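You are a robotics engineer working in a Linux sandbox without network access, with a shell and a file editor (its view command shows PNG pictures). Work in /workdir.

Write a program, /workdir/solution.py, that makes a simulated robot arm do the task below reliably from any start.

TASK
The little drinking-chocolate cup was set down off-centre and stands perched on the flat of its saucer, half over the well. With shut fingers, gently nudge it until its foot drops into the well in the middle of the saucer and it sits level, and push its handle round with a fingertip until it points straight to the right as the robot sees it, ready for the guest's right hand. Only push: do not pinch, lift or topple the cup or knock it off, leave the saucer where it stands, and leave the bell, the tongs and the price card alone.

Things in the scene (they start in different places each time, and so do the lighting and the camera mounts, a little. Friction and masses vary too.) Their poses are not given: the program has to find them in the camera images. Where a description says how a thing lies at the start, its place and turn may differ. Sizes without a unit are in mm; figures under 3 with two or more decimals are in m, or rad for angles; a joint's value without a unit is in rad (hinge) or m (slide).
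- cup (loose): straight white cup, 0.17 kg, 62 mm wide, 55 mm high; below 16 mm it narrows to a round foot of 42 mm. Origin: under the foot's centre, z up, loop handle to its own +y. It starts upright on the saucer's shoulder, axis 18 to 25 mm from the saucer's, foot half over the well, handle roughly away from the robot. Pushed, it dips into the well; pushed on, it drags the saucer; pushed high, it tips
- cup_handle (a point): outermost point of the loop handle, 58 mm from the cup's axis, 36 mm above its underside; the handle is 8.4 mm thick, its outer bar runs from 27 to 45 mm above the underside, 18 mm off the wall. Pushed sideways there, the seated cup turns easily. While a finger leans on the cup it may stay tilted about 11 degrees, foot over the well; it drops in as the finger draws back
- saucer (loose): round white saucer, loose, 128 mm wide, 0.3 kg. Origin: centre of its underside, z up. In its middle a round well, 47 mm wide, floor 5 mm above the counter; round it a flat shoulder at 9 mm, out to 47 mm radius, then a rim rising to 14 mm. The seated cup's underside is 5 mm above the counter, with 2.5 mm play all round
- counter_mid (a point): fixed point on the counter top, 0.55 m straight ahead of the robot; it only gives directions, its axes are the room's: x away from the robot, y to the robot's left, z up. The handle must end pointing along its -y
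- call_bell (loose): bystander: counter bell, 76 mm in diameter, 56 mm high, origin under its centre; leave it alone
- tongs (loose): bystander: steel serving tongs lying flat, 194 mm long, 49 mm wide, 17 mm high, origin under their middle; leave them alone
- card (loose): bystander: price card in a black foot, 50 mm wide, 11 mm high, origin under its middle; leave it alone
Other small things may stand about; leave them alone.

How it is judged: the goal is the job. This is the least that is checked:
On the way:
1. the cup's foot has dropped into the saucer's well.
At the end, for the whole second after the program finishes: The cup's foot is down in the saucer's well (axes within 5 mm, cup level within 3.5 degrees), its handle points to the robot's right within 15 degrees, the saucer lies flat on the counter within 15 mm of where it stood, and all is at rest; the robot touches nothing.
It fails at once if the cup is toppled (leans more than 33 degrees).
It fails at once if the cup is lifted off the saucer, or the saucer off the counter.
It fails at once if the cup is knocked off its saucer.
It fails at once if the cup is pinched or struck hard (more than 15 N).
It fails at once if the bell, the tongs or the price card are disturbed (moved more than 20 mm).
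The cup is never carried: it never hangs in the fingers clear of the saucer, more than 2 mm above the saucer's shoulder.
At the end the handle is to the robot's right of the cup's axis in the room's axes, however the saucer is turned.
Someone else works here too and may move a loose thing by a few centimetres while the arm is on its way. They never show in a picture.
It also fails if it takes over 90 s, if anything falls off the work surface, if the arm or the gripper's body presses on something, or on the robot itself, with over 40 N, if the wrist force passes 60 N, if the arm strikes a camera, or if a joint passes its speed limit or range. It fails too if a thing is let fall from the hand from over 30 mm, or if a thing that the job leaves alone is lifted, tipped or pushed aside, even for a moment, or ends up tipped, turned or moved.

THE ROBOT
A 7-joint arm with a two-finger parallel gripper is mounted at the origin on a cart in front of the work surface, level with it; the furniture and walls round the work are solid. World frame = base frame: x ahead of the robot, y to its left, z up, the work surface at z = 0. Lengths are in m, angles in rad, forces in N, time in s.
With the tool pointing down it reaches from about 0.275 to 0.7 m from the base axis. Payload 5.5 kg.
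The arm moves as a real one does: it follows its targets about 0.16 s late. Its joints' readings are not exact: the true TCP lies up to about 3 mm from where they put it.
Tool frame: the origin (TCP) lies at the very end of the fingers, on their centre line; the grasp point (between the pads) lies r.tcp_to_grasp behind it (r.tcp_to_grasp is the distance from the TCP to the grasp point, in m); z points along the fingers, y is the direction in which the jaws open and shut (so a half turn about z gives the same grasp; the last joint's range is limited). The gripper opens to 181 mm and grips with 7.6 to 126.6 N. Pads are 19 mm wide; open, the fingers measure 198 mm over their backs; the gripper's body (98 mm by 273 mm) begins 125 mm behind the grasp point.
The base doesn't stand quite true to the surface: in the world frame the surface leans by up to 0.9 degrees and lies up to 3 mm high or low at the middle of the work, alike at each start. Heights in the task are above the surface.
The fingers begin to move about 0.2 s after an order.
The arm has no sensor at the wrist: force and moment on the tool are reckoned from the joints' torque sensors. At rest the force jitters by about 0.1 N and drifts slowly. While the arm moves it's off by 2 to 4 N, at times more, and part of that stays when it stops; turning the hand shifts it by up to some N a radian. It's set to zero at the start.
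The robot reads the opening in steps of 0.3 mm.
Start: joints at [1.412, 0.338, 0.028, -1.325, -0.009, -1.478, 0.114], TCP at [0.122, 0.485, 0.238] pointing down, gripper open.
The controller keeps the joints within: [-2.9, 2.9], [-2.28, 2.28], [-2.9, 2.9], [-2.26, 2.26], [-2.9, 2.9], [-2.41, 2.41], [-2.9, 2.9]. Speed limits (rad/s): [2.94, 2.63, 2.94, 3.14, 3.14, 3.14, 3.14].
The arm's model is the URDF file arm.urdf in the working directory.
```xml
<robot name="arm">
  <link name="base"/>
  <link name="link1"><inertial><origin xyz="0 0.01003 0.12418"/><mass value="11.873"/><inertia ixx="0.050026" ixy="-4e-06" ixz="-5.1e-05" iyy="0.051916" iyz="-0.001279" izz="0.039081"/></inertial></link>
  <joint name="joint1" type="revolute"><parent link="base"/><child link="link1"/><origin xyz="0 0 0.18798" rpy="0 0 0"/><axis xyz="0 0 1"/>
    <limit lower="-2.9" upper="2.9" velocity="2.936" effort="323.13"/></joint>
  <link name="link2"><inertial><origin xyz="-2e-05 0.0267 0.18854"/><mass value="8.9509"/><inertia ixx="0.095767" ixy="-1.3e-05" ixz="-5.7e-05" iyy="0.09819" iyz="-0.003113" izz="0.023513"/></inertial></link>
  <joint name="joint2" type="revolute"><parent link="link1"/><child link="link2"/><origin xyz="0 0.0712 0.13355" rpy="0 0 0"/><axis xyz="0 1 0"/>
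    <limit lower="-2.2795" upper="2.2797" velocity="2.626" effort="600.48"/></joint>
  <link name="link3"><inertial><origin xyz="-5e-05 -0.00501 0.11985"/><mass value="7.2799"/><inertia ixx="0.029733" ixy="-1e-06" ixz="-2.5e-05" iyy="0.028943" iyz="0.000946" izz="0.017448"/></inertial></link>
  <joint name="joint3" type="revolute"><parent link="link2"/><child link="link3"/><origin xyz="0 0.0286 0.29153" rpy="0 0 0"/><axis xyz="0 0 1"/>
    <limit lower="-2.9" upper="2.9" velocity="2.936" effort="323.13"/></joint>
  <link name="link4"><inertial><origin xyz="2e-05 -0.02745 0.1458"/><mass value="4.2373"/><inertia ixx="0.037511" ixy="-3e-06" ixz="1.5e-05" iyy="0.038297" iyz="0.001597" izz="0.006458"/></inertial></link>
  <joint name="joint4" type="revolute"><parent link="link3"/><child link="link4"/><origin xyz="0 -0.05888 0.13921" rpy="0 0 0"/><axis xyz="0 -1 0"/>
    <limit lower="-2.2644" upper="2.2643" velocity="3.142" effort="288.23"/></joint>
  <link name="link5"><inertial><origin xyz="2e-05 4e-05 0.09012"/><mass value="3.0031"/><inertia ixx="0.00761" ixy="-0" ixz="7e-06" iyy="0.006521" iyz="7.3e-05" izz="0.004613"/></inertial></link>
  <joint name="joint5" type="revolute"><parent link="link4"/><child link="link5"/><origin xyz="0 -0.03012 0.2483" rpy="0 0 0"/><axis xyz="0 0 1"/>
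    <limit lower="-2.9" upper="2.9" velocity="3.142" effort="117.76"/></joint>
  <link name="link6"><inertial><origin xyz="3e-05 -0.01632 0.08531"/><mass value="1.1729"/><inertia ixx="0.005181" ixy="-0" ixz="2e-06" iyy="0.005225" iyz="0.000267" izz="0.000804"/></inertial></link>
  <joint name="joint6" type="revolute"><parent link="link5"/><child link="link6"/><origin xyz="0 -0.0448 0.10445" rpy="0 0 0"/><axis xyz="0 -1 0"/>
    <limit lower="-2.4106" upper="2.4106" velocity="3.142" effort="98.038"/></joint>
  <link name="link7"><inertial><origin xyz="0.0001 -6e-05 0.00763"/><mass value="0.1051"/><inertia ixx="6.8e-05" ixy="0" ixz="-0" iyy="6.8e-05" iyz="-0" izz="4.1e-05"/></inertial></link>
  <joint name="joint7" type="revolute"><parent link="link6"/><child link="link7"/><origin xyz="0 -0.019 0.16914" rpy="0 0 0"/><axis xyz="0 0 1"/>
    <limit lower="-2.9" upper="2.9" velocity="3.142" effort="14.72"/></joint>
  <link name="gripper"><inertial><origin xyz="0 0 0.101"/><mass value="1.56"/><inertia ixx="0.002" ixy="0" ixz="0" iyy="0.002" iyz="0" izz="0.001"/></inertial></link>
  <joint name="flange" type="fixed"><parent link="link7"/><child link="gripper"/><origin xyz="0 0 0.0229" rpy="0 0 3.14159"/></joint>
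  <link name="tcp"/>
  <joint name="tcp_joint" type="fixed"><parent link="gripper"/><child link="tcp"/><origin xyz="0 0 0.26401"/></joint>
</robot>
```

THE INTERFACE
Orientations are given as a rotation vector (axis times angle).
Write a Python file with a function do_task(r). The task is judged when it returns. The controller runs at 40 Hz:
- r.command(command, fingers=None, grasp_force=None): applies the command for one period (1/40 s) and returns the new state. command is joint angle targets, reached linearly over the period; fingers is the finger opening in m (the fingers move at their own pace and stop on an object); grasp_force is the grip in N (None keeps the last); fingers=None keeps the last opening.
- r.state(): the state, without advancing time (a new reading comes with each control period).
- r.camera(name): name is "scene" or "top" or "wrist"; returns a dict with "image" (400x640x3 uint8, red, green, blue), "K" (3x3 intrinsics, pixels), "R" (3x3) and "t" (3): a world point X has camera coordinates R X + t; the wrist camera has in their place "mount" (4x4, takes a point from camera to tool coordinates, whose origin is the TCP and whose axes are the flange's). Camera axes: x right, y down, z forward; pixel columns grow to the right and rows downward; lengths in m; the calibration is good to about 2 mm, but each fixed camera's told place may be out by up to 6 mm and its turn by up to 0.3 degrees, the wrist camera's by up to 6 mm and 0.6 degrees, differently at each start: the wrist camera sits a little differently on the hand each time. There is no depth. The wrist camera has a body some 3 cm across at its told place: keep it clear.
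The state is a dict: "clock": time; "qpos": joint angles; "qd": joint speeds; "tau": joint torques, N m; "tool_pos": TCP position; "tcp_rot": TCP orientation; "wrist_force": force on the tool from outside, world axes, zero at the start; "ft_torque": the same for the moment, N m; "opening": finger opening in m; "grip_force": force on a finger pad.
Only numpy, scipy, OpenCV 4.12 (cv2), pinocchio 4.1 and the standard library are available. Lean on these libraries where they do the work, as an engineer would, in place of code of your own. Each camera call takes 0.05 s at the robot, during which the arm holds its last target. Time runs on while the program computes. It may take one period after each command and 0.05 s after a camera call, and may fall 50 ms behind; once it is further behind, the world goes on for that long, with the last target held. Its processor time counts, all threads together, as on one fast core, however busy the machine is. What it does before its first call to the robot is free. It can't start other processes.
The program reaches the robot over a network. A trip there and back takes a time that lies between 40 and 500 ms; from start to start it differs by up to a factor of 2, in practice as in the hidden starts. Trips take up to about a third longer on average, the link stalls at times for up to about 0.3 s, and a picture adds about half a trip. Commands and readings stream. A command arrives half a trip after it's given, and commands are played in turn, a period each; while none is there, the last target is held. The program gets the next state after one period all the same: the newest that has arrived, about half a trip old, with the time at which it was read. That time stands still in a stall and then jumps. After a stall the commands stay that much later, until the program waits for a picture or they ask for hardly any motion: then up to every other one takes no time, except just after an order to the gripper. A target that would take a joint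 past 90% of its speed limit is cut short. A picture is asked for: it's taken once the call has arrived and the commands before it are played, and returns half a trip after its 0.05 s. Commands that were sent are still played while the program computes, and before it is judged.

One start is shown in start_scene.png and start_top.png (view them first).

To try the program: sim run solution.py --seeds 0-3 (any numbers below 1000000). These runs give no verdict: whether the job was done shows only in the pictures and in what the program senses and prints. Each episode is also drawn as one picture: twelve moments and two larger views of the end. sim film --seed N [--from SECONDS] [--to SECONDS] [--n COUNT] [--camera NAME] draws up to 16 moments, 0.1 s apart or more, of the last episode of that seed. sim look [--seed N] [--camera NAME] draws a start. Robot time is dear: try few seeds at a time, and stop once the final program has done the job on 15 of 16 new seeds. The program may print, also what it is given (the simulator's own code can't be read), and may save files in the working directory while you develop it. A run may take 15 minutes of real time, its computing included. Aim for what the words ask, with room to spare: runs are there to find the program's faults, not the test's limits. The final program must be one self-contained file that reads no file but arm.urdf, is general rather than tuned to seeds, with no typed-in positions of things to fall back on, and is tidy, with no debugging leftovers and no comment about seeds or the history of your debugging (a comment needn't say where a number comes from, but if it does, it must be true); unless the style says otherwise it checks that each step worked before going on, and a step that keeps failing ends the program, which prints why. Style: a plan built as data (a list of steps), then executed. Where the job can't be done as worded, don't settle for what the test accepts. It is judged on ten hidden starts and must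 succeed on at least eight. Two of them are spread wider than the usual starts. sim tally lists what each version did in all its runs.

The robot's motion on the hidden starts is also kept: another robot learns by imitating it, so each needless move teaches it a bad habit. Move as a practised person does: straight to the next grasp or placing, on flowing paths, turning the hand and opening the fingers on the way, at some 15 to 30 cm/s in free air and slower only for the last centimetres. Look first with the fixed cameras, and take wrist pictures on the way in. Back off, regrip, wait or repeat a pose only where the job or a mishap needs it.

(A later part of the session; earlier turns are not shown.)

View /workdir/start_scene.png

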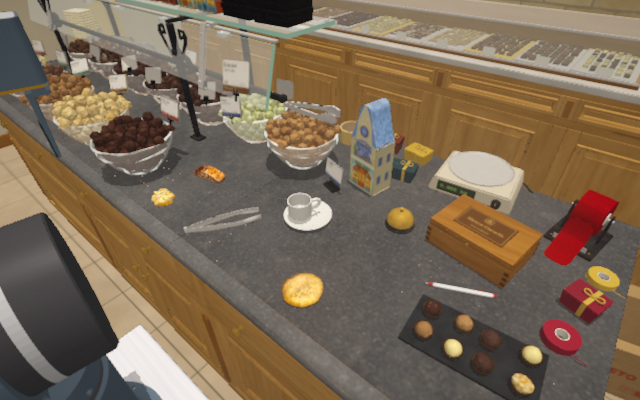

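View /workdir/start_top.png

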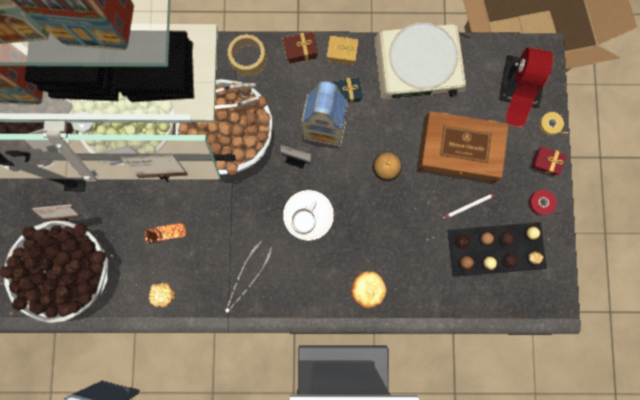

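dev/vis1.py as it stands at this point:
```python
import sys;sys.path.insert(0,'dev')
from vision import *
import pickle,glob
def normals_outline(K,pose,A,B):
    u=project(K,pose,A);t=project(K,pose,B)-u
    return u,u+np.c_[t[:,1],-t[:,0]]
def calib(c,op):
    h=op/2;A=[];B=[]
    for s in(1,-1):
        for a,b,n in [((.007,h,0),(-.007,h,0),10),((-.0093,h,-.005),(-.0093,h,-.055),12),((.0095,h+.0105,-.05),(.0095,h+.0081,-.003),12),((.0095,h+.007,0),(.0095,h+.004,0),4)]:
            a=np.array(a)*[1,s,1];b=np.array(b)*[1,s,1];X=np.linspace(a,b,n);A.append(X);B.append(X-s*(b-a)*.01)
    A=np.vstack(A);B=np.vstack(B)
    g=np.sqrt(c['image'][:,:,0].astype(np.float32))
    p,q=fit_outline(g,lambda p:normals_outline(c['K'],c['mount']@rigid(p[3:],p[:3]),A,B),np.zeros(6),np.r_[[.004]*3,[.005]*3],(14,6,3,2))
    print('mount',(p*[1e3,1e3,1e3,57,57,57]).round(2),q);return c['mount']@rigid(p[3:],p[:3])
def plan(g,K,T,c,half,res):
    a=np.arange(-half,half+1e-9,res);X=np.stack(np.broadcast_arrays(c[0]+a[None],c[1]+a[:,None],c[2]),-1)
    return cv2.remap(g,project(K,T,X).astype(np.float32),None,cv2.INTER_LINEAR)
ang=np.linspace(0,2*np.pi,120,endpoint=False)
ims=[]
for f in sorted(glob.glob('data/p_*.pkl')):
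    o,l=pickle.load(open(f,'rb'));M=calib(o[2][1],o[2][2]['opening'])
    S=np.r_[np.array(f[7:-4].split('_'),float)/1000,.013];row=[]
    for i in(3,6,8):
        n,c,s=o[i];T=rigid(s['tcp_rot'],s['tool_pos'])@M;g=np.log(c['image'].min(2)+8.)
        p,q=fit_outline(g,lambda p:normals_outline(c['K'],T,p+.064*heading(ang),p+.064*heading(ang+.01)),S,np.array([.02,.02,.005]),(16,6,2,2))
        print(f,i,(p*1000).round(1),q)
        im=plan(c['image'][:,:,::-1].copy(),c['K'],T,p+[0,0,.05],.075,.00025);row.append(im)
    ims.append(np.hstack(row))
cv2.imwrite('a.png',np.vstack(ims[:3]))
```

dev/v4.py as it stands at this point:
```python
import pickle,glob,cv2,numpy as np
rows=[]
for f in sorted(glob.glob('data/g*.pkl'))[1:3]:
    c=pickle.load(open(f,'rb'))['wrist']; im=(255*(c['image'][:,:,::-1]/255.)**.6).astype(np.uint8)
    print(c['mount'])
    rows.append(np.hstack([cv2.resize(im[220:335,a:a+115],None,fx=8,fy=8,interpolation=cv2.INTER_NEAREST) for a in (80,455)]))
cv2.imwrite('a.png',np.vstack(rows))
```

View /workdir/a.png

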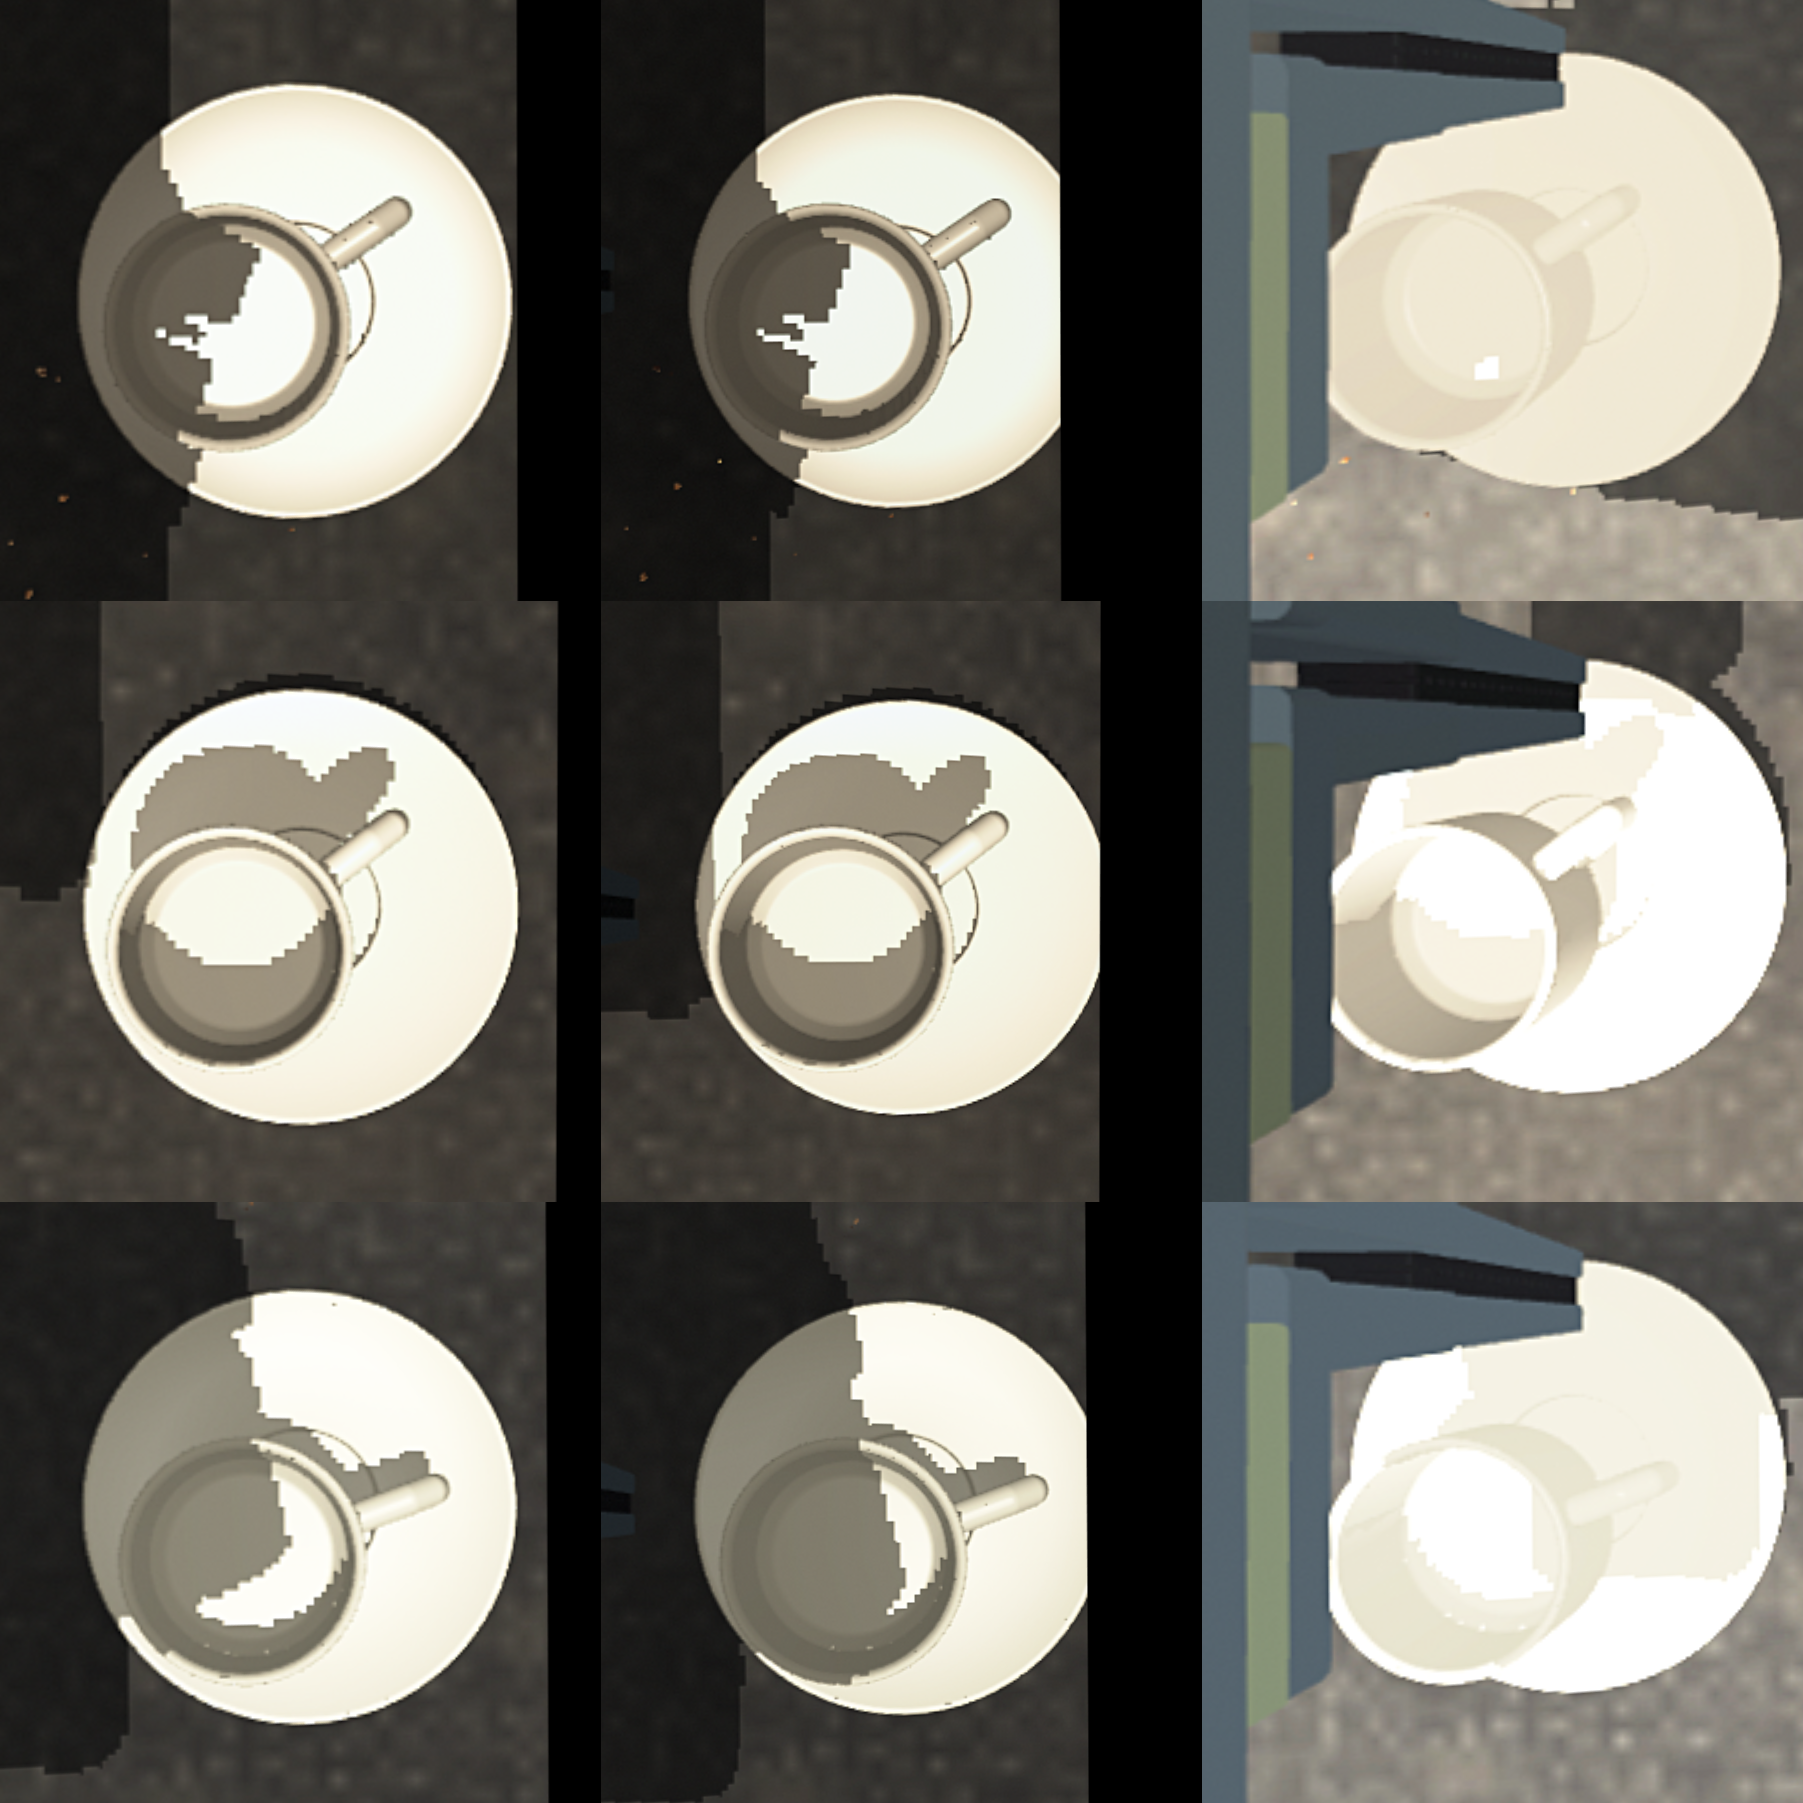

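```bash
cd /workdir; cat >> dev/vis1.py <<'E'
from scipy.optimize import minimize
print('----')
def ringmap(P,res,radius,sign):
    gx=cv2.Sobel(P,cv2.CV_32F,1,0)/8;gy=cv2.Sobel(P,cv2.CV_32F,0,1)/8;m=np.hypot(gx,gy)+1.
    n=int(radius/res)+3;y,x=np.mgrid[-n:n+1,-n:n+1];d=np.hypot(x,y)+1e-9;w=np.exp(-.5*((d-radius/res)/.8)**2);w/=w.sum()
    return sign*(cv2.filter2D(gx/m,-1,w*x/d)+cv2.filter2D(gy/m,-1,w*y/d))
for f in sorted(glob.glob('data/p_*.pkl')):
    o,l=pickle.load(open(f,'rb'));M=calib(o[2][1],o[2][2]['opening'])
    S=np.r_[np.array(f[7:-4].split('_'),float)/1000,.013];V=[]
    for i in(3,6,8):
        n,c,s=o[i];T=rigid(s['tcp_rot'],s['tool_pos'])@M;g=np.log(c['image'].min(2)+8.)
        p,q=fit_outline(g,lambda p:normals_outline(c['K'],T,p+.064*heading(ang),p+.064*heading(ang+.01)),S,np.array([.02,.02,.005]),(16,6,2,2))
        V.append((c['image'].mean(2).astype(np.float32),c['K'],T,p-[0,0,.013-.009]))
    g,K,T,p=V[1];P=plan(g,K,T,p+[0,0,.053],.075,.0005);m=ringmap(P,.0005,.0278,1);v,u=np.unravel_index(m.argmax(),m.shape);C=np.array([u*.0005-.075,v*.0005-.075,0]);print(C,m.max())
    def sc(x,sign):
        t=0
        for g,K,T,p in V:
            X=p+[x[2]/1e3,x[3]/1e3,x[1]/1e3];d=sample(g,project(K,T,X+(x[0]+.4)/1e3*heading(ang)))-sample(g,project(K,T,X+(x[0]-.4)/1e3*heading(ang)))
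            d=np.nan_to_num(d/(abs(d)+4));t+=(d*sign).mean() if sign else abs(d).mean()
        return -t/3
    for r0,z0,sign in((27.8,54,1),(30.7,54,0),(27.5,16,-1),(23.5,8,-1)):
        best=min(((sc([r,z,C[0]*1e3,C[1]*1e3],sign),r,z) for r in np.arange(r0-1.5,r0+1.6,.5) for z in np.arange(z0-8,z0+9,2)))
        x0=np.r_[best[1:],C[:2]*1e3];R=minimize(sc,x0,args=(sign,),method='Nelder-Mead',options=dict(initial_simplex=x0+np.r_[np.zeros((1,4)),np.eye(4)*.5]));print(sign,R.x.round(2),round(R.fun,2))
E
python dev/vis1.py | sed -n '/----/,$p'
```

```text
----
mount [ 0.34 -0.67  3.86  0.05 -0.02  0.14] 1.0
[-0.018   0.0065  0.    ] 0.63841975
1 [ 28.52  53.64 -18.03   6.46] -0.7
0 [ 30.93  55.93 -18.04   6.58] -0.78
-1 [ 27.76  19.38 -18.24   6.27] -0.6
-1 [ 23.67  16.26 -18.1    5.91] -0.57
mount [-0.19 -4.39 -0.48 -0.03 -0.3  -0.28] 0.9342105263157895
[-0.0175  0.012   0.    ] 0.761606
1 [ 28.18  52.89 -17.7   12.03] -0.8
0 [ 29.52  47.09 -18.14  12.61] -0.86
-1 [ 27.88  18.02 -17.76  11.24] -0.72
-1 [ 24.26  13.01 -17.82  11.25] -0.57
mount [-1.12 -3.98  2.26  0.02  0.05  0.4 ] 0.9868421052631579
[-0.0145  0.015   0.    ] 0.6648474
1 [ 28.63  50.19 -14.75  14.77] -0.72
0 [ 31.12  53.79 -14.32  14.9 ] -0.79
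-1 [ 27.88  18.02 -14.52  14.52] -0.57
-1 [ 23.78  14.5  -14.6   14.24] -0.46
mount [ 5.34 -2.65  1.52  0.1  -0.22  0.3 ] 0.9868421052631579
[-0.0235 -0.0005  0.    ] 0.70819664
1 [ 28.48  52.15 -23.33  -0.8 ] -0.78
0 [ 29.03  51.22 -23.24  -1.22] -0.86
-1 [ 28.01  17.42 -23.37  -0.99] -0.72
-1 [ 24.04  14.37 -23.46  -0.97] -0.64
```

```bash
cd /workdir; sed -n '1,/^S=/p' dev/clear.py > dev/clear2.py; cat >> dev/clear2.py <<'E'
S+=[(.58,.17),(.55,.17),(.69,.0)]
for lean,roll in ((15,10),(16,12),(14,15)):
  for yaw in (15,25,35):
    print(lean,roll,yaw)
    for s in S:
        k=np.clip((np.hypot(*s)-.44)/.18,0,1);R=att(yaw,lean*k,roll*k)
        print('   ',s,[round(1000*cl(np.r_[s+.055*np.array([np.cos(a),np.sin(a)]),.04],R)) for a in np.radians(np.arange(150,-81,-30))],
          [round(1000*min(cl(np.r_[s-d*np.array([np.cos(y/57.3),np.sin(y/57.3)]),z],att(y,lean*k,roll*k)) for d,z in((.038,.025),(.075,.09)))) for y in(-35,-20,0)])
E
python dev/clear2.py
```

```text
15 10 15
    (0.657, 0.144) [74, 50, 23, -1, 13, 12, 35, 61] [16, 34, 58]
    (0.652, 0.13) [81, 58, 31, 8, 21, 23, 48, 67] [30, 48, 72]
    (0.62, 0.165) [104, 79, 53, 29, 15, 21, 48, 74] [38, 46, 72]
    (0.68, 0.06) [104, 78, 52, 41, 24, 26, 42, 68] [65, 87, 105]
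    (0.62, 0.1) [120, 95, 68, 50, 57, 65, 81, 105] [73, 89, 112]
    (0.645, 0.05) [132, 105, 85, 68, 56, 57, 73, 100] [97, 110, 130]
    (0.58, 0.15) [137, 110, 84, 65, 50, 53, 75, 103] [71, 75, 108]
    (0.58, 0.17) [130, 104, 77, 59, 47, 46, 64, 91] [58, 65, 104]
    (0.55, 0.17) [145, 118, 92, 70, 66, 68, 82, 108] [69, 85, 126]
    (0.69, 0.0) [116, 92, 64, 42, 35, 35, 50, 74] [47, 78, 115]
15 10 25
    (0.657, 0.144) [90, 64, 42, 21, 13, 11, 29, 55] [16, 34, 58]
    (0.652, 0.13) [104, 77, 52, 30, 17, 21, 39, 65] [30, 48, 72]
    (0.62, 0.165) [105, 79, 54, 41, 35, 39, 53, 79] [38, 46, 72]
    (0.68, 0.06) [105, 79, 51, 30, 20, 24, 41, 65] [65, 87, 105]
    (0.62, 0.1) [143, 118, 91, 69, 57, 62, 80, 104] [73, 89, 112]
    (0.645, 0.05) [141, 114, 87, 65, 55, 57, 74, 100] [97, 110, 130]
    (0.58, 0.15) [137, 111, 84, 65, 68, 75, 90, 116] [71, 75, 108]
    (0.58, 0.17) [131, 105, 78, 58, 55, 68, 86, 110] [58, 65, 104]
    (0.55, 0.17) [143, 117, 90, 71, 63, 76, 102, 129] [69, 85, 126]
    (0.69, 0.0) [117, 91, 63, 43, 35, 40, 58, 84] [47, 78, 115]
15 10 35
    (0.657, 0.144) [88, 61, 41, 22, 3, -6, 12, 39] [16, 34, 58]
    (0.652, 0.13) [97, 73, 53, 25, 3, 5, 23, 51] [30, 48, 72]
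    (0.62, 0.165) [105, 79, 54, 39, 39, 28, 33, 59] [38, 46, 72]
    (0.68, 0.06) [87, 59, 33, 14, 9, 18, 39, 66] [65, 87, 105]
    (0.62, 0.1) [129, 108, 81, 53, 36, 45, 66, 93] [73, 89, 112]
    (0.645, 0.05) [121, 94, 67, 48, 43, 52, 73, 100] [97, 110, 130]
    (0.58, 0.15) [137, 110, 84, 66, 63, 61, 70, 95] [71, 75, 108]
    (0.58, 0.17) [130, 104, 77, 58, 54, 65, 69, 91] [58, 65, 104]
    (0.55, 0.17) [145, 118, 92, 70, 64, 73, 93, 113] [69, 85, 126]
    (0.69, 0.0) [111, 84, 57, 39, 33, 42, 63, 90] [47, 78, 115]
16 12 15
    (0.657, 0.144) [76, 53, 26, 2, 17, 17, 41, 66] [23, 41, 63]
    (0.652, 0.13) [84, 61, 34, 14, 25, 29, 51, 73] [37, 55, 77]
    (0.62, 0.165) [106, 84, 57, 33, 18, 26, 54, 79] [45, 52, 76]
    (0.68, 0.06) [109, 82, 57, 44, 29, 31, 47, 72] [66, 93, 112]
    (0.62, 0.1) [124, 98, 71, 55, 61, 71, 87, 111] [80, 96, 117]
    (0.645, 0.05) [137, 109, 90, 74, 62, 63, 81, 108] [99, 117, 136]
    (0.58, 0.15) [142, 117, 91, 68, 53, 56, 80, 107] [77, 80, 111]
    (0.58, 0.17) [137, 111, 84, 65, 50, 49, 68, 95] [64, 70, 106]
    (0.55, 0.17) [150, 124, 97, 75, 71, 70, 85, 111] [73, 88, 128]
    (0.69, 0.0) [123, 99, 71, 49, 39, 39, 53, 78] [49, 80, 118]
16 12 25
    (0.657, 0.144) [98, 73, 46, 25, 16, 15, 32, 59] [23, 41, 63]
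    (0.652, 0.13) [107, 82, 56, 34, 20, 25, 43, 69] [37, 55, 77]
    (0.62, 0.165) [112, 86, 61, 49, 39, 43, 57, 83] [45, 52, 76]
    (0.68, 0.06) [109, 83, 55, 34, 24, 29, 47, 73] [66, 93, 112]
    (0.62, 0.1) [146, 121, 94, 73, 61, 66, 84, 110] [80, 96, 117]
    (0.645, 0.05) [145, 118, 91, 69, 59, 64, 81, 108] [99, 117, 136]
    (0.58, 0.15) [144, 118, 91, 73, 74, 78, 93, 119] [77, 80, 111]
    (0.58, 0.17) [138, 112, 85, 65, 63, 72, 89, 113] [64, 70, 106]
    (0.55, 0.17) [150, 123, 97, 77, 69, 83, 108, 134] [73, 88, 128]
    (0.69, 0.0) [124, 98, 70, 49, 40, 44, 62, 89] [49, 80, 118]
16 12 35
    (0.657, 0.144) [96, 70, 50, 24, 3, 0, 16, 44] [23, 41, 63]
    (0.652, 0.13) [99, 82, 55, 27, 6, 7, 28, 56] [37, 55, 77]
    (0.62, 0.165) [114, 87, 62, 46, 41, 30, 37, 63] [45, 52, 76]
    (0.68, 0.06) [91, 64, 38, 19, 13, 22, 44, 71] [66, 93, 112]
    (0.62, 0.1) [132, 111, 83, 56, 41, 50, 71, 98] [80, 96, 117]
    (0.645, 0.05) [125, 98, 71, 53, 48, 56, 77, 105] [99, 117, 136]
    (0.58, 0.15) [144, 117, 91, 73, 71, 63, 73, 99] [77, 80, 111]
    (0.58, 0.17) [137, 111, 84, 66, 61, 67, 72, 94] [64, 70, 106]
    (0.55, 0.17) [150, 124, 97, 75, 70, 80, 94, 116] [73, 88, 128]
    (0.69, 0.0) [116, 88, 62, 44, 38, 47, 68, 95] [49, 80, 118]
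14 15 15
    (0.657, 0.144) [72, 49, 21, 8, 12, 20, 37, 59] [26, 43, 68]
    (0.652, 0.13) [81, 56, 29, 20, 19, 34, 43, 68] [40, 54, 80]
    (0.62, 0.165) [102, 79, 52, 28, 13, 33, 54, 80] [43, 58, 74]
    (0.68, 0.06) [108, 82, 59, 35, 24, 30, 44, 69] [59, 92, 107]
    (0.62, 0.1) [122, 96, 70, 57, 59, 67, 82, 106] [83, 98, 120]
    (0.645, 0.05) [140, 112, 89, 70, 57, 60, 80, 105] [93, 123, 140]
    (0.58, 0.15) [139, 116, 88, 64, 49, 57, 82, 109] [77, 82, 109]
    (0.58, 0.17) [135, 108, 82, 61, 46, 46, 68, 95] [67, 70, 103]
    (0.55, 0.17) [148, 122, 94, 75, 68, 67, 83, 110] [75, 86, 125]
    (0.69, 0.0) [120, 94, 66, 49, 36, 37, 51, 76] [42, 74, 113]
14 15 25
    (0.657, 0.144) [95, 70, 43, 21, 10, 12, 30, 56] [26, 43, 68]
    (0.652, 0.13) [104, 79, 52, 32, 16, 22, 40, 66] [40, 54, 80]
    (0.62, 0.165) [113, 86, 62, 47, 36, 38, 53, 80] [43, 58, 74]
    (0.68, 0.06) [106, 80, 52, 31, 21, 27, 45, 71] [59, 92, 107]
    (0.62, 0.1) [144, 118, 91, 68, 58, 63, 80, 106] [83, 98, 120]
    (0.645, 0.05) [142, 115, 87, 66, 56, 61, 80, 107] [93, 123, 140]
    (0.58, 0.15) [143, 116, 90, 75, 72, 75, 90, 117] [77, 82, 109]
    (0.58, 0.17) [136, 110, 83, 65, 66, 69, 85, 110] [67, 70, 103]
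    (0.55, 0.17) [149, 123, 95, 75, 70, 88, 106, 131] [75, 86, 125]
    (0.69, 0.0) [121, 95, 68, 47, 38, 43, 62, 88] [42, 74, 113]
14 15 35
    (0.657, 0.144) [90, 72, 46, 18, -1, -4, 15, 42] [26, 43, 68]
    (0.652, 0.13) [93, 75, 49, 21, 0, 7, 26, 54] [40, 54, 80]
    (0.62, 0.165) [114, 87, 62, 50, 34, 24, 33, 60] [43, 58, 74]
    (0.68, 0.06) [89, 61, 35, 17, 13, 22, 43, 70] [59, 92, 107]
    (0.62, 0.1) [127, 105, 77, 50, 38, 48, 69, 96] [83, 98, 120]
    (0.645, 0.05) [123, 95, 69, 51, 46, 55, 77, 104] [93, 123, 140]
    (0.58, 0.15) [144, 117, 91, 74, 68, 58, 70, 96] [77, 82, 109]
    (0.58, 0.17) [136, 108, 82, 66, 63, 61, 66, 90] [67, 70, 103]
    (0.55, 0.17) [148, 122, 94, 75, 70, 82, 90, 112] [75, 86, 125]
    (0.69, 0.0) [114, 87, 61, 43, 38, 47, 69, 96] [42, 74, 113]
```

```bash
cd /workdir; cat > solution.py <<'E'
"""Nudge a perched cup into the well of its saucer and push its handle round to the robot's right.

The top camera finds the saucer. The wrist camera, calibrated on the robot's own fingers, measures
saucer, cup and handle from close by. The shut fingers push the cup low on its wall, draw back,
and circle round it, taking the handle with them. PLAN, at the end, lists the steps and their checks.
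Lengths are in m, angles in rad; directions are measured from +x about +z.
"""
from dataclasses import dataclass
from typing import Callable, NamedTuple

import cv2
import numpy as np
import pinocchio as pin
from scipy.ndimage import map_coordinates
from scipy.optimize import least_squares
from scipy.signal import convolve
from scipy.spatial.transform import Rotation

# Saucer; heights above the counter.
SAUCER_RADIUS = 0.064
SAUCER_EDGE_Z = 0.013
SHOULDER_Z = 0.009
WELL_Z = 0.005
WELL_PLAY = 0.0025

# Cup; heights above its underside.
CUP_RADIUS = 0.031
HANDLE_REACH = 0.058
HANDLE_HALF = 0.0042
HANDLE_BAR_TOP = 0.045
# Circles seen inside the cup: radius, height, and +1 if it gets brighter outwards, -1 if darker.
LIP, BOWL, FLOOR = (0.0284, 0.053, 1), (0.0279, 0.018, -1), (0.0239, 0.0143, -1)

# Half the section of the shut fingertips, along the tool's x and y.
TIP_HALF = np.array([0.0095, 0.0085])

# Motion; heights are the fingertip's, above the counter.
PERIOD = 1 / 40
TRAVEL_SPEED, NEAR_SPEED, TURN_SPEED, NUDGE_SPEED = 0.28, 0.15, 0.055, 0.03
ACCELERATION = 0.6
FORCE_LIMIT = 20.0
LOOK_Z, CLEAR_Z, TURN_Z, NUDGE_Z = 0.09, 0.076, 0.04, 0.025
STAND_OFF = 0.012           # gap between fingertip and cup on the way down
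NUDGE_PAST = 0.0025         # how far the nudge goes beyond the cup's seated place
ORBIT_RADIUS = 0.056
TURN_YAW = np.radians(24)
FULL_LEAN = np.radians([11, -15])   # about x and y: to the right and back towards the robot

# What counts as done.
HANDLE_GOAL = -np.pi / 2
HANDLE_TOLERANCE = np.radians(7)
SEATED_OFFSET = 0.0042
SEATED_TILT = np.radians(3.2)
SAUCER_DRIFT = 0.015

UP = np.array([0.0, 0.0, 1.0])


class Failure(Exception):
    """The job cannot go on; the message says why."""


# ---------------------------------------------------------------- geometry

def rigid(rotvec, origin):
    pose = np.eye(4)
    pose[:3, :3], pose[:3, 3] = Rotation.from_rotvec(rotvec).as_matrix(), origin
    return pose


def heading(angle):
    """Horizontal unit vector(s) in the given direction(s)."""
    return np.stack([np.cos(angle), np.sin(angle), np.zeros_like(angle)], -1)


def bearing(vector):
    return np.arctan2(vector[1], vector[0])


def wrap(angle):
    return (angle + np.pi) % (2 * np.pi) - np.pi


def attitude(yaw, lean):
    """Tool rotation: fingers down, turned by yaw, then leaned about the world's x and y."""
    return pin.exp3(np.r_[lean, 0.0]) @ pin.rpy.rpyToMatrix(np.pi, 0.0, yaw)


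def lean_at(saucer):
    """Lean of the hand for work on this saucer. Far out, leaning keeps the wide hand and its camera
    off the display at the back of the counter; close in, the elbow's range leaves no room for it."""
    return FULL_LEAN * np.interp(np.hypot(*saucer[:2]), [0.44, 0.62], [0.0, 1.0])


# ---------------------------------------------------------------- vision

@dataclass
class View:
    """A one-channel picture with its camera's intrinsics and pose."""
    image: np.ndarray
    K: np.ndarray
    pose: np.ndarray

    def project(self, points):
        local = (points - self.pose[:3, 3]) @ self.pose[:3, :3]
        return local[..., :2] / local[..., 2:] * np.diag(self.K)[:2] + self.K[:2, 2]

    def read(self, pixels):
        """Brightness at the pixels; NaN outside the picture."""
        return map_coordinates(self.image, [pixels[..., 1], pixels[..., 0]], order=1, cval=np.nan)

    def contrast(self, bright, dark):
        """How surely each point of `bright` is brighter than its partner in `dark`: -1 to 1."""
        step = np.nan_to_num(self.read(self.project(bright)) - self.read(self.project(dark)))
        return step / (np.abs(step) + 4.0)

    def ring_scores(self, grid, radius, softness):
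        """For each point of a level grid, how well the circle round it follows an edge that gets
        brighter outwards: -1 to 1. Slopes above `softness` per cell all count alike, so a faint
        edge in the shade weighs as much as the edge of a shadow."""
        cell = grid[0, 1, 0] - grid[0, 0, 0]
        plan = cv2.remap(self.image, self.project(grid).astype(np.float32), None, cv2.INTER_LINEAR,
                         borderMode=cv2.BORDER_REPLICATE)
        gx, gy = (cv2.Sobel(plan, cv2.CV_32F, dx, 1 - dx, scale=1 / 8) for dx in (1, 0))
        slope = np.hypot(gx, gy) + softness
        half = int(radius / cell) + 3
        y, x = np.mgrid[-half:half + 1, -half:half + 1]
        distance = np.hypot(x, y) + 1e-9
        ring = np.exp(-0.5 * ((distance - radius / cell) / 0.8) ** 2)
        ring /= ring.sum() * distance
        return cv2.filter2D(gx / slope, -1, ring * x) + cv2.filter2D(gy / slope, -1, ring * y)


def level_grid(centre, half, cell):
    steps = np.arange(-half, half + cell / 2, cell)
    return np.stack(np.broadcast_arrays(centre[0] + steps, centre[1] + steps[:, None], centre[2]), -1)


def peak(scores, grid):
    """The grid point with the best score, and that score."""
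    index = np.unravel_index(scores.argmax(), scores.shape)
    return grid[index], scores[index]


def fit_outline(view, points, tangents, place, guess, spread, reaches):
    """Fit a model's outline to the picture's edges, searching ever fewer pixels (`reaches`) across it.
    place(params, points) gives pixels; the dark side is to the right of the tangents in the picture.
    Returns the parameters and the share of the outline that lies on an edge."""
    params = guess
    for reach in reaches:
        pixels = place(params, points)
        along = place(params, points + 1e-4 * tangents) - pixels
        across = along[:, ::-1] * (1, -1) / np.linalg.norm(along, axis=1, keepdims=True)
        steps = np.arange(-reach - 0.75, reach + 0.8, 0.25)
        profile = view.read(pixels[:, None] + steps[:, None] * across[:, None])
        rise = profile[:, 6:] - profile[:, :-6]
        seen = np.isfinite(rise).all(axis=1)
        edge = pixels + steps[3:-3][np.nan_to_num(rise).argmax(axis=1), None] * across

        def misfit(p):
            return np.r_[2 * ((place(p, points) - edge) * across).sum(axis=1)[seen], (p - guess) / spread]

        fit = least_squares(misfit, params, loss="cauchy", x_scale=spread, max_nfev=8)
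        params = fit.x
    return params, np.sum(np.abs(fit.fun[:seen.sum()]) < 2.0) / len(points)


def calibrate_mount(shot, opening):
    """Correct the wrist camera's told mount by fitting the outline of the open fingers."""
    # One finger's edges in tool axes, y counted from its pad: two ends and a number of samples.
    edges = [((0.007, 0, 0), (-0.007, 0, 0), 10),
             ((-0.0093, 0, -0.005), (-0.0093, 0, -0.055), 12),
             ((0.0095, 0.0105, -0.05), (0.0095, 0.0081, -0.003), 12),
             ((0.0095, 0.007, 0), (0.0095, 0.004, 0), 4)]
    points = np.vstack([np.linspace(a, b, n) for a, b, n in edges]) + (0, opening / 2, 0)
    tangents = np.vstack([np.tile(np.subtract(a, b), (n, 1)) for a, b, n in edges])
    mirror = np.array([1, -1, 1])
    view = View(np.sqrt(shot["image"][:, :, 0].astype(np.float32)), shot["K"], shot["mount"])

    def mount(p):
        return shot["mount"] @ rigid(p[:3], p[3:])

    params, support = fit_outline(
        view, np.vstack([points, points * mirror]), np.vstack([tangents, -tangents * mirror]),
        lambda p, x: View(view.image, view.K, mount(p)).project(x),
        np.zeros(6), np.repeat([0.005, 0.004], 3), (14, 6, 3, 2))
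    return mount(params) if support > 0.7 else None


def find_from_above(shot):
    """Rough places of saucer and cup on the counter, from the top camera; None if not seen."""
    pose = np.linalg.inv(np.vstack([np.c_[shot["R"], shot["t"]], [0, 0, 0, 1]]))
    view = View(shot["image"].min(axis=2).astype(np.float32), shot["K"], pose)
    grid = level_grid(np.array([0.5, 0.0, SAUCER_EDGE_Z]), 0.36, 0.002)    # the arm's reach
    edge, score = peak(-view.ring_scores(grid, SAUCER_RADIUS, 15.0), grid)
    if score < 0.4:
        return None
    saucer = edge - SAUCER_EDGE_Z * UP
    # From so far the cup's inner wall shows as one dark ring.
    grid = level_grid(saucer + 0.045 * UP, 0.07, 0.001)
    scores = view.ring_scores(grid, CUP_RADIUS, 2.0) - view.ring_scores(grid, CUP_RADIUS - 0.006, 2.0)
    scores[np.linalg.norm((grid - saucer)[..., :2], axis=2) > 0.03] = -np.inf
    return saucer, np.r_[peak(scores, grid)[0][:2], saucer[2]]


def find_saucer(view, guess):
    """Centre of the saucer's underside, from the size and place of its edge; None if not seen."""
    view = View(np.log(view.image + 8), view.K, view.pose)
    grid = level_grid(guess + SAUCER_EDGE_Z * UP, 0.15, 0.002)
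    rough, _ = peak(-view.ring_scores(grid, SAUCER_RADIUS, 0.1), grid)
    angles = np.linspace(0, 2 * np.pi, 120, endpoint=False)
    edge, support = fit_outline(
        view, SAUCER_RADIUS * heading(angles), heading(angles + np.pi / 2),
        lambda p, x: view.project(p + x), rough, np.array([0.01, 0.01, 0.005]), (6, 3, 2))
    return edge - SAUCER_EDGE_Z * UP if support > 0.5 else None


class Cup(NamedTuple):
    foot: np.ndarray    # centre of the underside
    tilt: float
    handle: float       # direction of the handle


def find_cup(view, saucer):
    """The cup on the saucer, from the circles at its lip and at its bottom; None if not seen."""
    def search(circles, centre, half):
        grid = level_grid(centre, half + CUP_RADIUS + 0.003, 0.0005)
        scores = sum(sign * view.ring_scores(grid + height * UP, radius, 1.0)
                     for radius, height, sign in circles) / len(circles)
        scores[np.linalg.norm(grid - centre, axis=2) > half] = -np.inf
        return peak(scores, grid)

    top, _ = search([LIP], saucer + (WELL_Z + SHOULDER_Z) / 2 * UP, 0.04)
    top[2] = saucer[2] + (SHOULDER_Z if np.hypot(*(top - saucer)[:2]) > 0.01 else WELL_Z)
    top, top_score = search([LIP], top, 0.003)
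    bottom, bottom_score = search([BOWL, FLOOR], top, 0.009)
    if top_score < 0.25 or bottom_score < 0.15:
        return None
    slope = (top - bottom) / (LIP[1] - (BOWL[1] + FLOOR[1]) / 2)
    handle = find_handle(view, top)
    return None if handle is None else Cup(top - slope * LIP[1], np.arctan(np.linalg.norm(slope)), handle)


def find_handle(view, axis):
    """Direction of the handle: a bar with an edge on both sides that is brightest along its back."""
    angles = np.radians(np.arange(-180.0, 180.0))
    out, side = heading(angles)[:, None], heading(angles + np.pi / 2)[:, None]
    spine = axis + (HANDLE_BAR_TOP + 0.002) * UP
    spine = spine + np.linspace(CUP_RADIUS + 0.005, HANDLE_REACH - HANDLE_HALF, 16)[:, None] * out

    def edge_score(origin, outward):
        shading = view.contrast(origin + 0.4 * HANDLE_HALF * outward, origin + 0.85 * HANDLE_HALF * outward)
        outline = view.contrast(origin + 1.25 * HANDLE_HALF * outward, origin + 0.85 * HANDLE_HALF * outward)
        return (shading + np.abs(outline)).mean(axis=1) / 2

    cap = heading(angles[:, None] + np.linspace(-1.2, 1.2, 9))
    scores = 0.4 * (edge_score(spine, side) + edge_score(spine, -side)) + 0.2 * edge_score(spine[:, -1:], cap)
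    return angles[scores.argmax()] if scores.max() > 0.25 else None


# ---------------------------------------------------------------- motion

class Waypoint(NamedTuple):
    point: np.ndarray
    yaw: float
    speed: float        # on the way to this waypoint


class Arm:
    """Streams smooth fingertip paths. A pose is [x, y, z, yaw, lean about x, lean about y]."""

    def __init__(self, robot):
        self.robot = robot
        self.model = pin.buildModelFromUrdf("arm.urdf")
        self.data = self.model.createData()
        self.tcp = self.model.getFrameId("tcp")
        state = robot.state()
        self.q = np.array(state["qpos"])
        self.pose = np.r_[state["tool_pos"], bearing(pin.exp3(np.array(state["tcp_rot"]))[:, 0]), 0.0, 0.0]

    def joints_for(self, pose):
        """Joint angles next to the present ones; the spare joint keeps the elbow up."""
        q, rotation = self.q.copy(), attitude(pose[3], pose[4:])
        for drift in (0.03, 0.0, 0.0):
            jacobian = pin.computeFrameJacobian(self.model, self.data, q, self.tcp, pin.LOCAL_WORLD_ALIGNED)
            now = pin.updateFramePlacement(self.model, self.data, self.tcp)
            error = np.r_[pose[:3] - now.translation, pin.log3(rotation @ now.rotation.T)]
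            upright = -drift * q[2] * np.eye(7)[2]
            q += upright + np.linalg.lstsq(jacobian, error - jacobian @ upright, rcond=None)[0]
        if np.linalg.norm(error) > 0.001 or np.any(np.abs(q) > self.model.upperPositionLimit - 0.01):
            raise Failure(f"the point {np.round(pose[:3], 3)} is out of reach")
        return q

    def timed_path(self, waypoints, lean):
        """One pose per period through the waypoints, with limited acceleration and rounded corners."""
        poses = np.array([self.pose] + [np.r_[w.point, w.yaw, lean] for w in waypoints])
        lengths = np.linalg.norm(np.diff(poses, axis=0) * [1, 1, 1, 0.07, 0.07, 0.07], axis=1)
        knots = np.r_[0, np.cumsum(lengths + 1e-6)]
        s = np.linspace(0, knots[-1], int(knots[-1] / 0.0005) + 3)
        limit = np.array([w.speed for w in waypoints])[np.searchsorted(knots[1:-1], s)] ** 2
        limit[[0, -1]] = 0.0
        ramp = 2 * ACCELERATION * s
        speeding = np.minimum.accumulate(limit - ramp) + ramp
        braking = np.minimum.accumulate((limit + ramp)[::-1])[::-1] - ramp
        speed = np.sqrt(np.minimum(speeding, braking).clip(0))
        times = np.r_[0, np.cumsum(2 * np.diff(s) / (speed[1:] + speed[:-1]))]
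        window = np.hanning(11)[1:-1, None]
        margin = (len(window) - 1) * PERIOD
        along = np.interp(np.arange(-margin, times[-1] + margin + PERIOD, PERIOD), times, s)
        path = np.column_stack([np.interp(along, knots, column) for column in poses.T])
        return convolve(path, window / window.sum(), "valid", "direct")

    def follow(self, waypoints, lean):
        """Move through the waypoints with the fingers shut and let the arm catch up."""
        path = self.timed_path(waypoints, lean)
        for pose in path:
            self.q, self.pose = self.joints_for(pose), pose
            state = self.robot.command(self.q, fingers=0.0, grasp_force=10.0)
            if np.linalg.norm(state["wrist_force"]) > FORCE_LIMIT:
                self.robot.command(state["qpos"])
                raise Failure(f"the hand met something near {np.round(state['tool_pos'], 3)}")
        for _ in range(7):
            self.robot.command(self.q)


# ---------------------------------------------------------------- the job

class Job:
    """What is known of the scene, the actions that change it, and the checks on them."""

    def __init__(self, robot):
        self.robot = robot
        self.arm = Arm(robot)
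        self.mount = None           # the wrist camera's calibrated mount
        self.saucer = None          # centre of the saucer's underside
        self.cup_side = None        # direction from the saucer's axis to the cup's, seen from above
        self.cup = None             # as of the last wrist picture
        self.saucer_home = None     # where the saucer stood when the cup was first touched

    def survey(self):
        found = find_from_above(self.robot.camera("top"))
        if found is not None:
            self.saucer, self.cup_side = found[0], bearing(found[1] - found[0])

    def calibrate(self):
        self.mount = calibrate_mount(self.robot.camera("wrist"), self.robot.state()["opening"])

    def move_and_look(self, waypoints):
        self.arm.follow(waypoints, lean_at(self.saucer))
        shot, state = self.robot.camera("wrist"), self.robot.state()
        view = View(shot["image"].mean(axis=2, dtype=np.float32), shot["K"],
                    rigid(state["tcp_rot"], state["tool_pos"]) @ self.mount)
        saucer = find_saucer(view, self.saucer)
        self.cup = None if saucer is None else find_cup(view, saucer)
        if saucer is not None:
            self.saucer = saucer

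    def at(self, direction, radius, height):
        """The point in the given direction and distance from the saucer's axis, above the counter."""
        return self.saucer + radius * heading(direction) + height * UP

    def rise(self):
        """Waypoints that bring the fingertip up clear of the cup, if it is not there already."""
        point, clear = self.arm.pose[:3], self.saucer[2] + CLEAR_Z
        return [Waypoint(np.r_[point[:2], clear], self.arm.pose[3], NEAR_SPEED)] if point[2] < clear else []

    def approach(self):
        """Go to where the camera looks down on the cup, over the place where the nudge begins.
        If the cup was not made out from there, look from a little higher and further back."""
        aside = np.clip(wrap(self.cup_side - np.pi), -0.7, 0.7)
        point = self.at(np.pi + aside, 0.078, LOOK_Z)
        if np.linalg.norm(point - self.arm.pose[:3]) < 0.01:
            point = self.at(np.pi + aside, 0.09, LOOK_Z + 0.03)
        self.move_and_look(self.rise() + [Waypoint(point, aside, TRAVEL_SPEED)])

    def nudge(self):
        """Push the cup low on its wall straight to the middle of the saucer, then draw back."""
        if self.saucer_home is None:
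            self.saucer_home = self.saucer
        offset = (self.cup.foot - self.saucer)[:2]
        side, wall = bearing(offset), np.linalg.norm(offset) + CUP_RADIUS
        # Whichever flat of the fingertips needs least turning meets the cup squarely.
        yaw = wrap(4 * side) / 4 if abs(wrap(side - np.pi)) > 1.0 else wrap(side - np.pi)
        rotation = attitude(yaw, lean_at(self.saucer))
        flats = np.vstack([rotation[:, :2].T, -rotation[:, :2].T]) * np.tile(TIP_HALF, 2)[:, None]
        flat = flats[np.argmin(flats @ heading(side))]

        def touch(radius, height):
            return self.at(side, radius, height) - flat

        start = touch(wall + STAND_OFF, NUDGE_Z + 0.008)
        way_in = self.rise() + [Waypoint(touch(wall + STAND_OFF, CLEAR_Z), yaw, NEAR_SPEED)]
        if np.linalg.norm(start - self.arm.pose[:3]) < 0.025:
            way_in = []
        self.move_and_look(way_in + [
            Waypoint(start, yaw, NEAR_SPEED),
            Waypoint(touch(wall + 0.004, NUDGE_Z), yaw, TURN_SPEED),
            Waypoint(touch(CUP_RADIUS - NUDGE_PAST, NUDGE_Z), yaw, NUDGE_SPEED),
            Waypoint(touch(CUP_RADIUS + 0.004, NUDGE_Z), yaw, NUDGE_SPEED),
            Waypoint(self.at(side, ORBIT_RADIUS, TURN_Z), yaw, NEAR_SPEED)])

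    def contact_angle(self, handle, sense):
        """Where on its circle the fingertip is when it pushes a handle lying in the given direction;
        sense is +1 for an anticlockwise push, -1 for a clockwise one."""
        push = heading(handle + sense * np.pi / 2)
        x, y, z = push @ attitude(TURN_YAW, lean_at(self.saucer))
        overhang = max(0.0, -z * (WELL_Z + HANDLE_BAR_TOP - TURN_Z))
        gap = TIP_HALF @ np.abs([x, y]) + overhang + HANDLE_HALF - WELL_PLAY
        return handle - sense * np.arcsin(gap / ORBIT_RADIUS)

    def turn(self):
        """Circle round the cup, take the handle along to the right, and withdraw over it."""
        error = wrap(self.cup.handle - HANDLE_GOAL)
        sense = -np.sign(error)
        meet = self.contact_angle(HANDLE_GOAL + error, sense) - sense * 0.17
        end = self.contact_angle(HANDLE_GOAL, sense)

        def arc(start, stop, speed, yaw):
            count = int(abs(stop - start) / 0.08) + 2
            return [Waypoint(self.at(a, ORBIT_RADIUS, TURN_Z), y, speed)
                    for a, y in np.linspace([start, yaw], [stop, TURN_YAW], count)[1:]]

        run_up = (sense * (meet - bearing(self.arm.pose[:3] - self.saucer))) % (2 * np.pi)
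        if self.rise() and run_up < 1.4 * np.pi:
            way_in = arc(meet - sense * run_up, meet, NEAR_SPEED, self.arm.pose[3])
        else:
            way_in = self.rise() + [Waypoint(self.at(meet, ORBIT_RADIUS, height), TURN_YAW, NEAR_SPEED)
                                    for height in (CLEAR_Z, TURN_Z)]
        release = end - sense * 0.12
        self.move_and_look(way_in + arc(meet, end, TURN_SPEED, TURN_YAW) + [
            Waypoint(self.at(release, ORBIT_RADIUS, TURN_Z + 0.003), TURN_YAW, TURN_SPEED),
            Waypoint(self.at(release, ORBIT_RADIUS, CLEAR_Z), TURN_YAW, NEAR_SPEED),
            Waypoint(self.at(HANDLE_GOAL - 0.8, 0.07, LOOK_Z + 0.01), TURN_YAW, NEAR_SPEED)])

    def cup_offset(self):
        return np.linalg.norm((self.cup.foot - self.saucer)[:2])

    def cup_seated(self):
        return self.cup_offset() < SEATED_OFFSET and self.cup.tilt < SEATED_TILT

    def handle_right(self):
        return abs(wrap(self.cup.handle - HANDLE_GOAL)) < HANDLE_TOLERANCE

    def saucer_drift(self):
        return 0.0 if self.saucer_home is None else np.linalg.norm((self.saucer - self.saucer_home)[:2])

    def summary(self):
        if self.cup is None:
            return "no close view of the cup"
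        return (f"cup {1000 * self.cup_offset():.1f} mm off centre, tilted {np.degrees(self.cup.tilt):.1f} deg, "
                f"handle {np.degrees(wrap(self.cup.handle - HANDLE_GOAL)):+.0f} deg from right, "
                f"saucer moved {1000 * self.saucer_drift():.1f} mm")


class Step(NamedTuple):
    name: str
    act: Callable[[Job], None]
    done: Callable[[Job], bool]
    tries: int


PLAN = [
    Step("find the saucer", Job.survey, lambda job: job.saucer is not None, 3),
    Step("calibrate the wrist camera", Job.calibrate, lambda job: job.mount is not None, 3),
    Step("get a close view of the cup", Job.approach, lambda job: job.cup is not None, 6),
    Step("nudge the cup into the well", Job.nudge, Job.cup_seated, 4),
    Step("turn the handle to the right", Job.turn, Job.handle_right, 4),
]


def execute(plan, job):
    """Carry out the first step whose check does not hold, until all hold."""
    tries = dict.fromkeys(plan, 0)
    while step := next((step for step in plan if not step.done(job)), None):
        if tries[step] == step.tries:
            raise Failure(f"could not {step.name} in {step.tries} tries")
        tries[step] += 1
        step.act(job)
        print(f"{step.name}: " + (job.summary() if job.cup else "done" if step.done(job) else "failed"))
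    if job.saucer_drift() > SAUCER_DRIFT:
        raise Failure("the saucer is no longer where it stood")


def do_task(r):
    job = Job(r)
    try:
        execute(PLAN, job)
    except Failure as failure:
        print(f"Stopped: {failure} ({job.summary()}).")
    else:
        print("Done: the cup sits in the well with its handle to the right.")
E
cat > dev/rec.py <<'E'
import pickle, time, numpy as np
NS={'__name__':'builtins'}
exec(compile(open('solution.py').read(),'solution.py','exec'),NS)
class R:
    def __init__(s,r): s.r=r; s.pics=[]; s.log=[]
    def state(s): return s.r.state()
    def camera(s,n):
        c=s.r.camera(n); s.pics.append((n,c,s.r.state(),len(s.log))); return c
    def command(s,q,**k):
        st=s.r.command(q,**k); s.log.append((np.array(q),st)); return st
def do_task(r):
    w=R(r)
    try:
        NS['do_task'](w)
    finally:
        extra=[(n,r.camera(n)) for n in ('scene',)]
        S=NS['find_from_above'](w.pics[0][1])[0]
        f=f'data/r_{int(S[0]*1000)}_{int(S[1]*1000)}.pkl'; print(f, 'pics at',[round(p[2]['clock'],1) for p in w.pics])
        pickle.dump((w.pics,w.log,extra),open(f,'wb'))
E
cat > dev/t1.py <<'E'
import sys;sys.path.insert(0,'.')
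from solution import *
import pickle,glob,time
for f in sorted(glob.glob('data/g*.pkl')):
    d=pickle.load(open(f,'rb'));S,C=find_from_above(d['top']);print(S.round(3),((C-S)*1000).round(),calibrate_mount(d['wrist'],.18088) is not None)
for f in sorted(glob.glob('data/p_*.pkl')):
    o,l=pickle.load(open(f,'rb'));t=time.time();M=calibrate_mount(o[2][1],o[2][2]['opening']);t1=time.time();S,C=find_from_above(o[0][1]);print(S,((C-S)*1000).round(),t1-t,time.time()-t1)
    for i in(3,6,8):
        n,c,s=o[i];v=View(c['image'].mean(2,dtype=np.float32),c['K'],rigid(s['tcp_rot'],s['tool_pos'])@M);t=time.time()
        s=find_saucer(v,S);c=find_cup(v,s);print('  ',(s*1000).round(1),c and (((c.foot-s)*1000).round(1),np.degrees([c.tilt,c.handle]).round(1)),round(time.time()-t,3))
E
python dev/t1.py
```

```text
[0.654 0.13  0.   ] [-27.   1.   0.] True
[0.464 0.164 0.   ] [-18.   4.   0.] True
[0.488 0.078 0.   ] [-18.   6.   0.] True
[ 0.596 -0.06   0.   ] [-18.  15.   0.] True
[0.588 0.012 0.   ] [-22.   8.   0.] True
[ 0.46 -0.04  0.  ] [-23.   8.   0.] True
[ 0.616 -0.1    0.   ] [-26.   7.   0.] True
[0.556 0.182 0.   ] [-21.  10.   0.] True
[0.464 0.164 0.   ] [-18.   4.   0.] 0.01486825942993164 0.046509504318237305
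   [464.1 168.6  -2. ] (array([-18.5,   5.8,   9. ]), array([  0.8, -34. ])) 0.058
   [463.4 168.9  -2.3] (array([-17.8,   6.5,   9. ]), array([  0.8, -34. ])) 0.06
   [463.9 169.8  -1.7] (array([-18.7,   5.8,   9. ]), array([  1.1, -34. ])) 0.057
[0.488 0.078 0.   ] [-18.   6.   0.] 0.013560295104980469 0.039565324783325195
   [ 4.833e+02  7.560e+01 -4.000e-01] (array([-18.2,  10.6,   9. ]), array([  1.7, -37. ])) 0.054
   [482.7  76.3  -0.7] (array([-18.2,  10.6,   9. ]), array([  1.7, -37. ])) 0.054
   [ 4.832e+02  7.700e+01 -3.000e-01] (array([-17.5,   9.8,   9. ]), array([  2.3, -38. ])) 0.052
[ 0.596 -0.06   0.   ] [-18.  15.   0.] 0.015974998474121094 0.043711185455322266
   [592.  -59.    0.7] (array([-14.5,  14.5,   9. ]), array([  0., -20.])) 0.056
   [591.6 -59.    0.7] (array([-14.5,  14.3,   9. ]), array([  0.8, -21. ])) 0.056
   [592.7 -57.9   2.3] (array([-14.9,  14. ,   9. ]), array([  1.6, -21. ])) 0.058
[0.654 0.13  0.   ] [-27.   1.   0.] 0.014455080032348633 0.04531550407409668
   [657.8 123.8  -1.4] (array([-23.5,  -1.2,   9. ]), array([ 0.8, 23. ])) 0.054
   [657.5 123.8  -1.2] (array([-23.5,  -1.2,   9. ]), array([ 0.8, 23. ])) 0.051
   [658.1 125.5  -1.2] (array([-23.7,  -1. ,   9. ]), array([ 0.8, 23. ])) 0.054
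```

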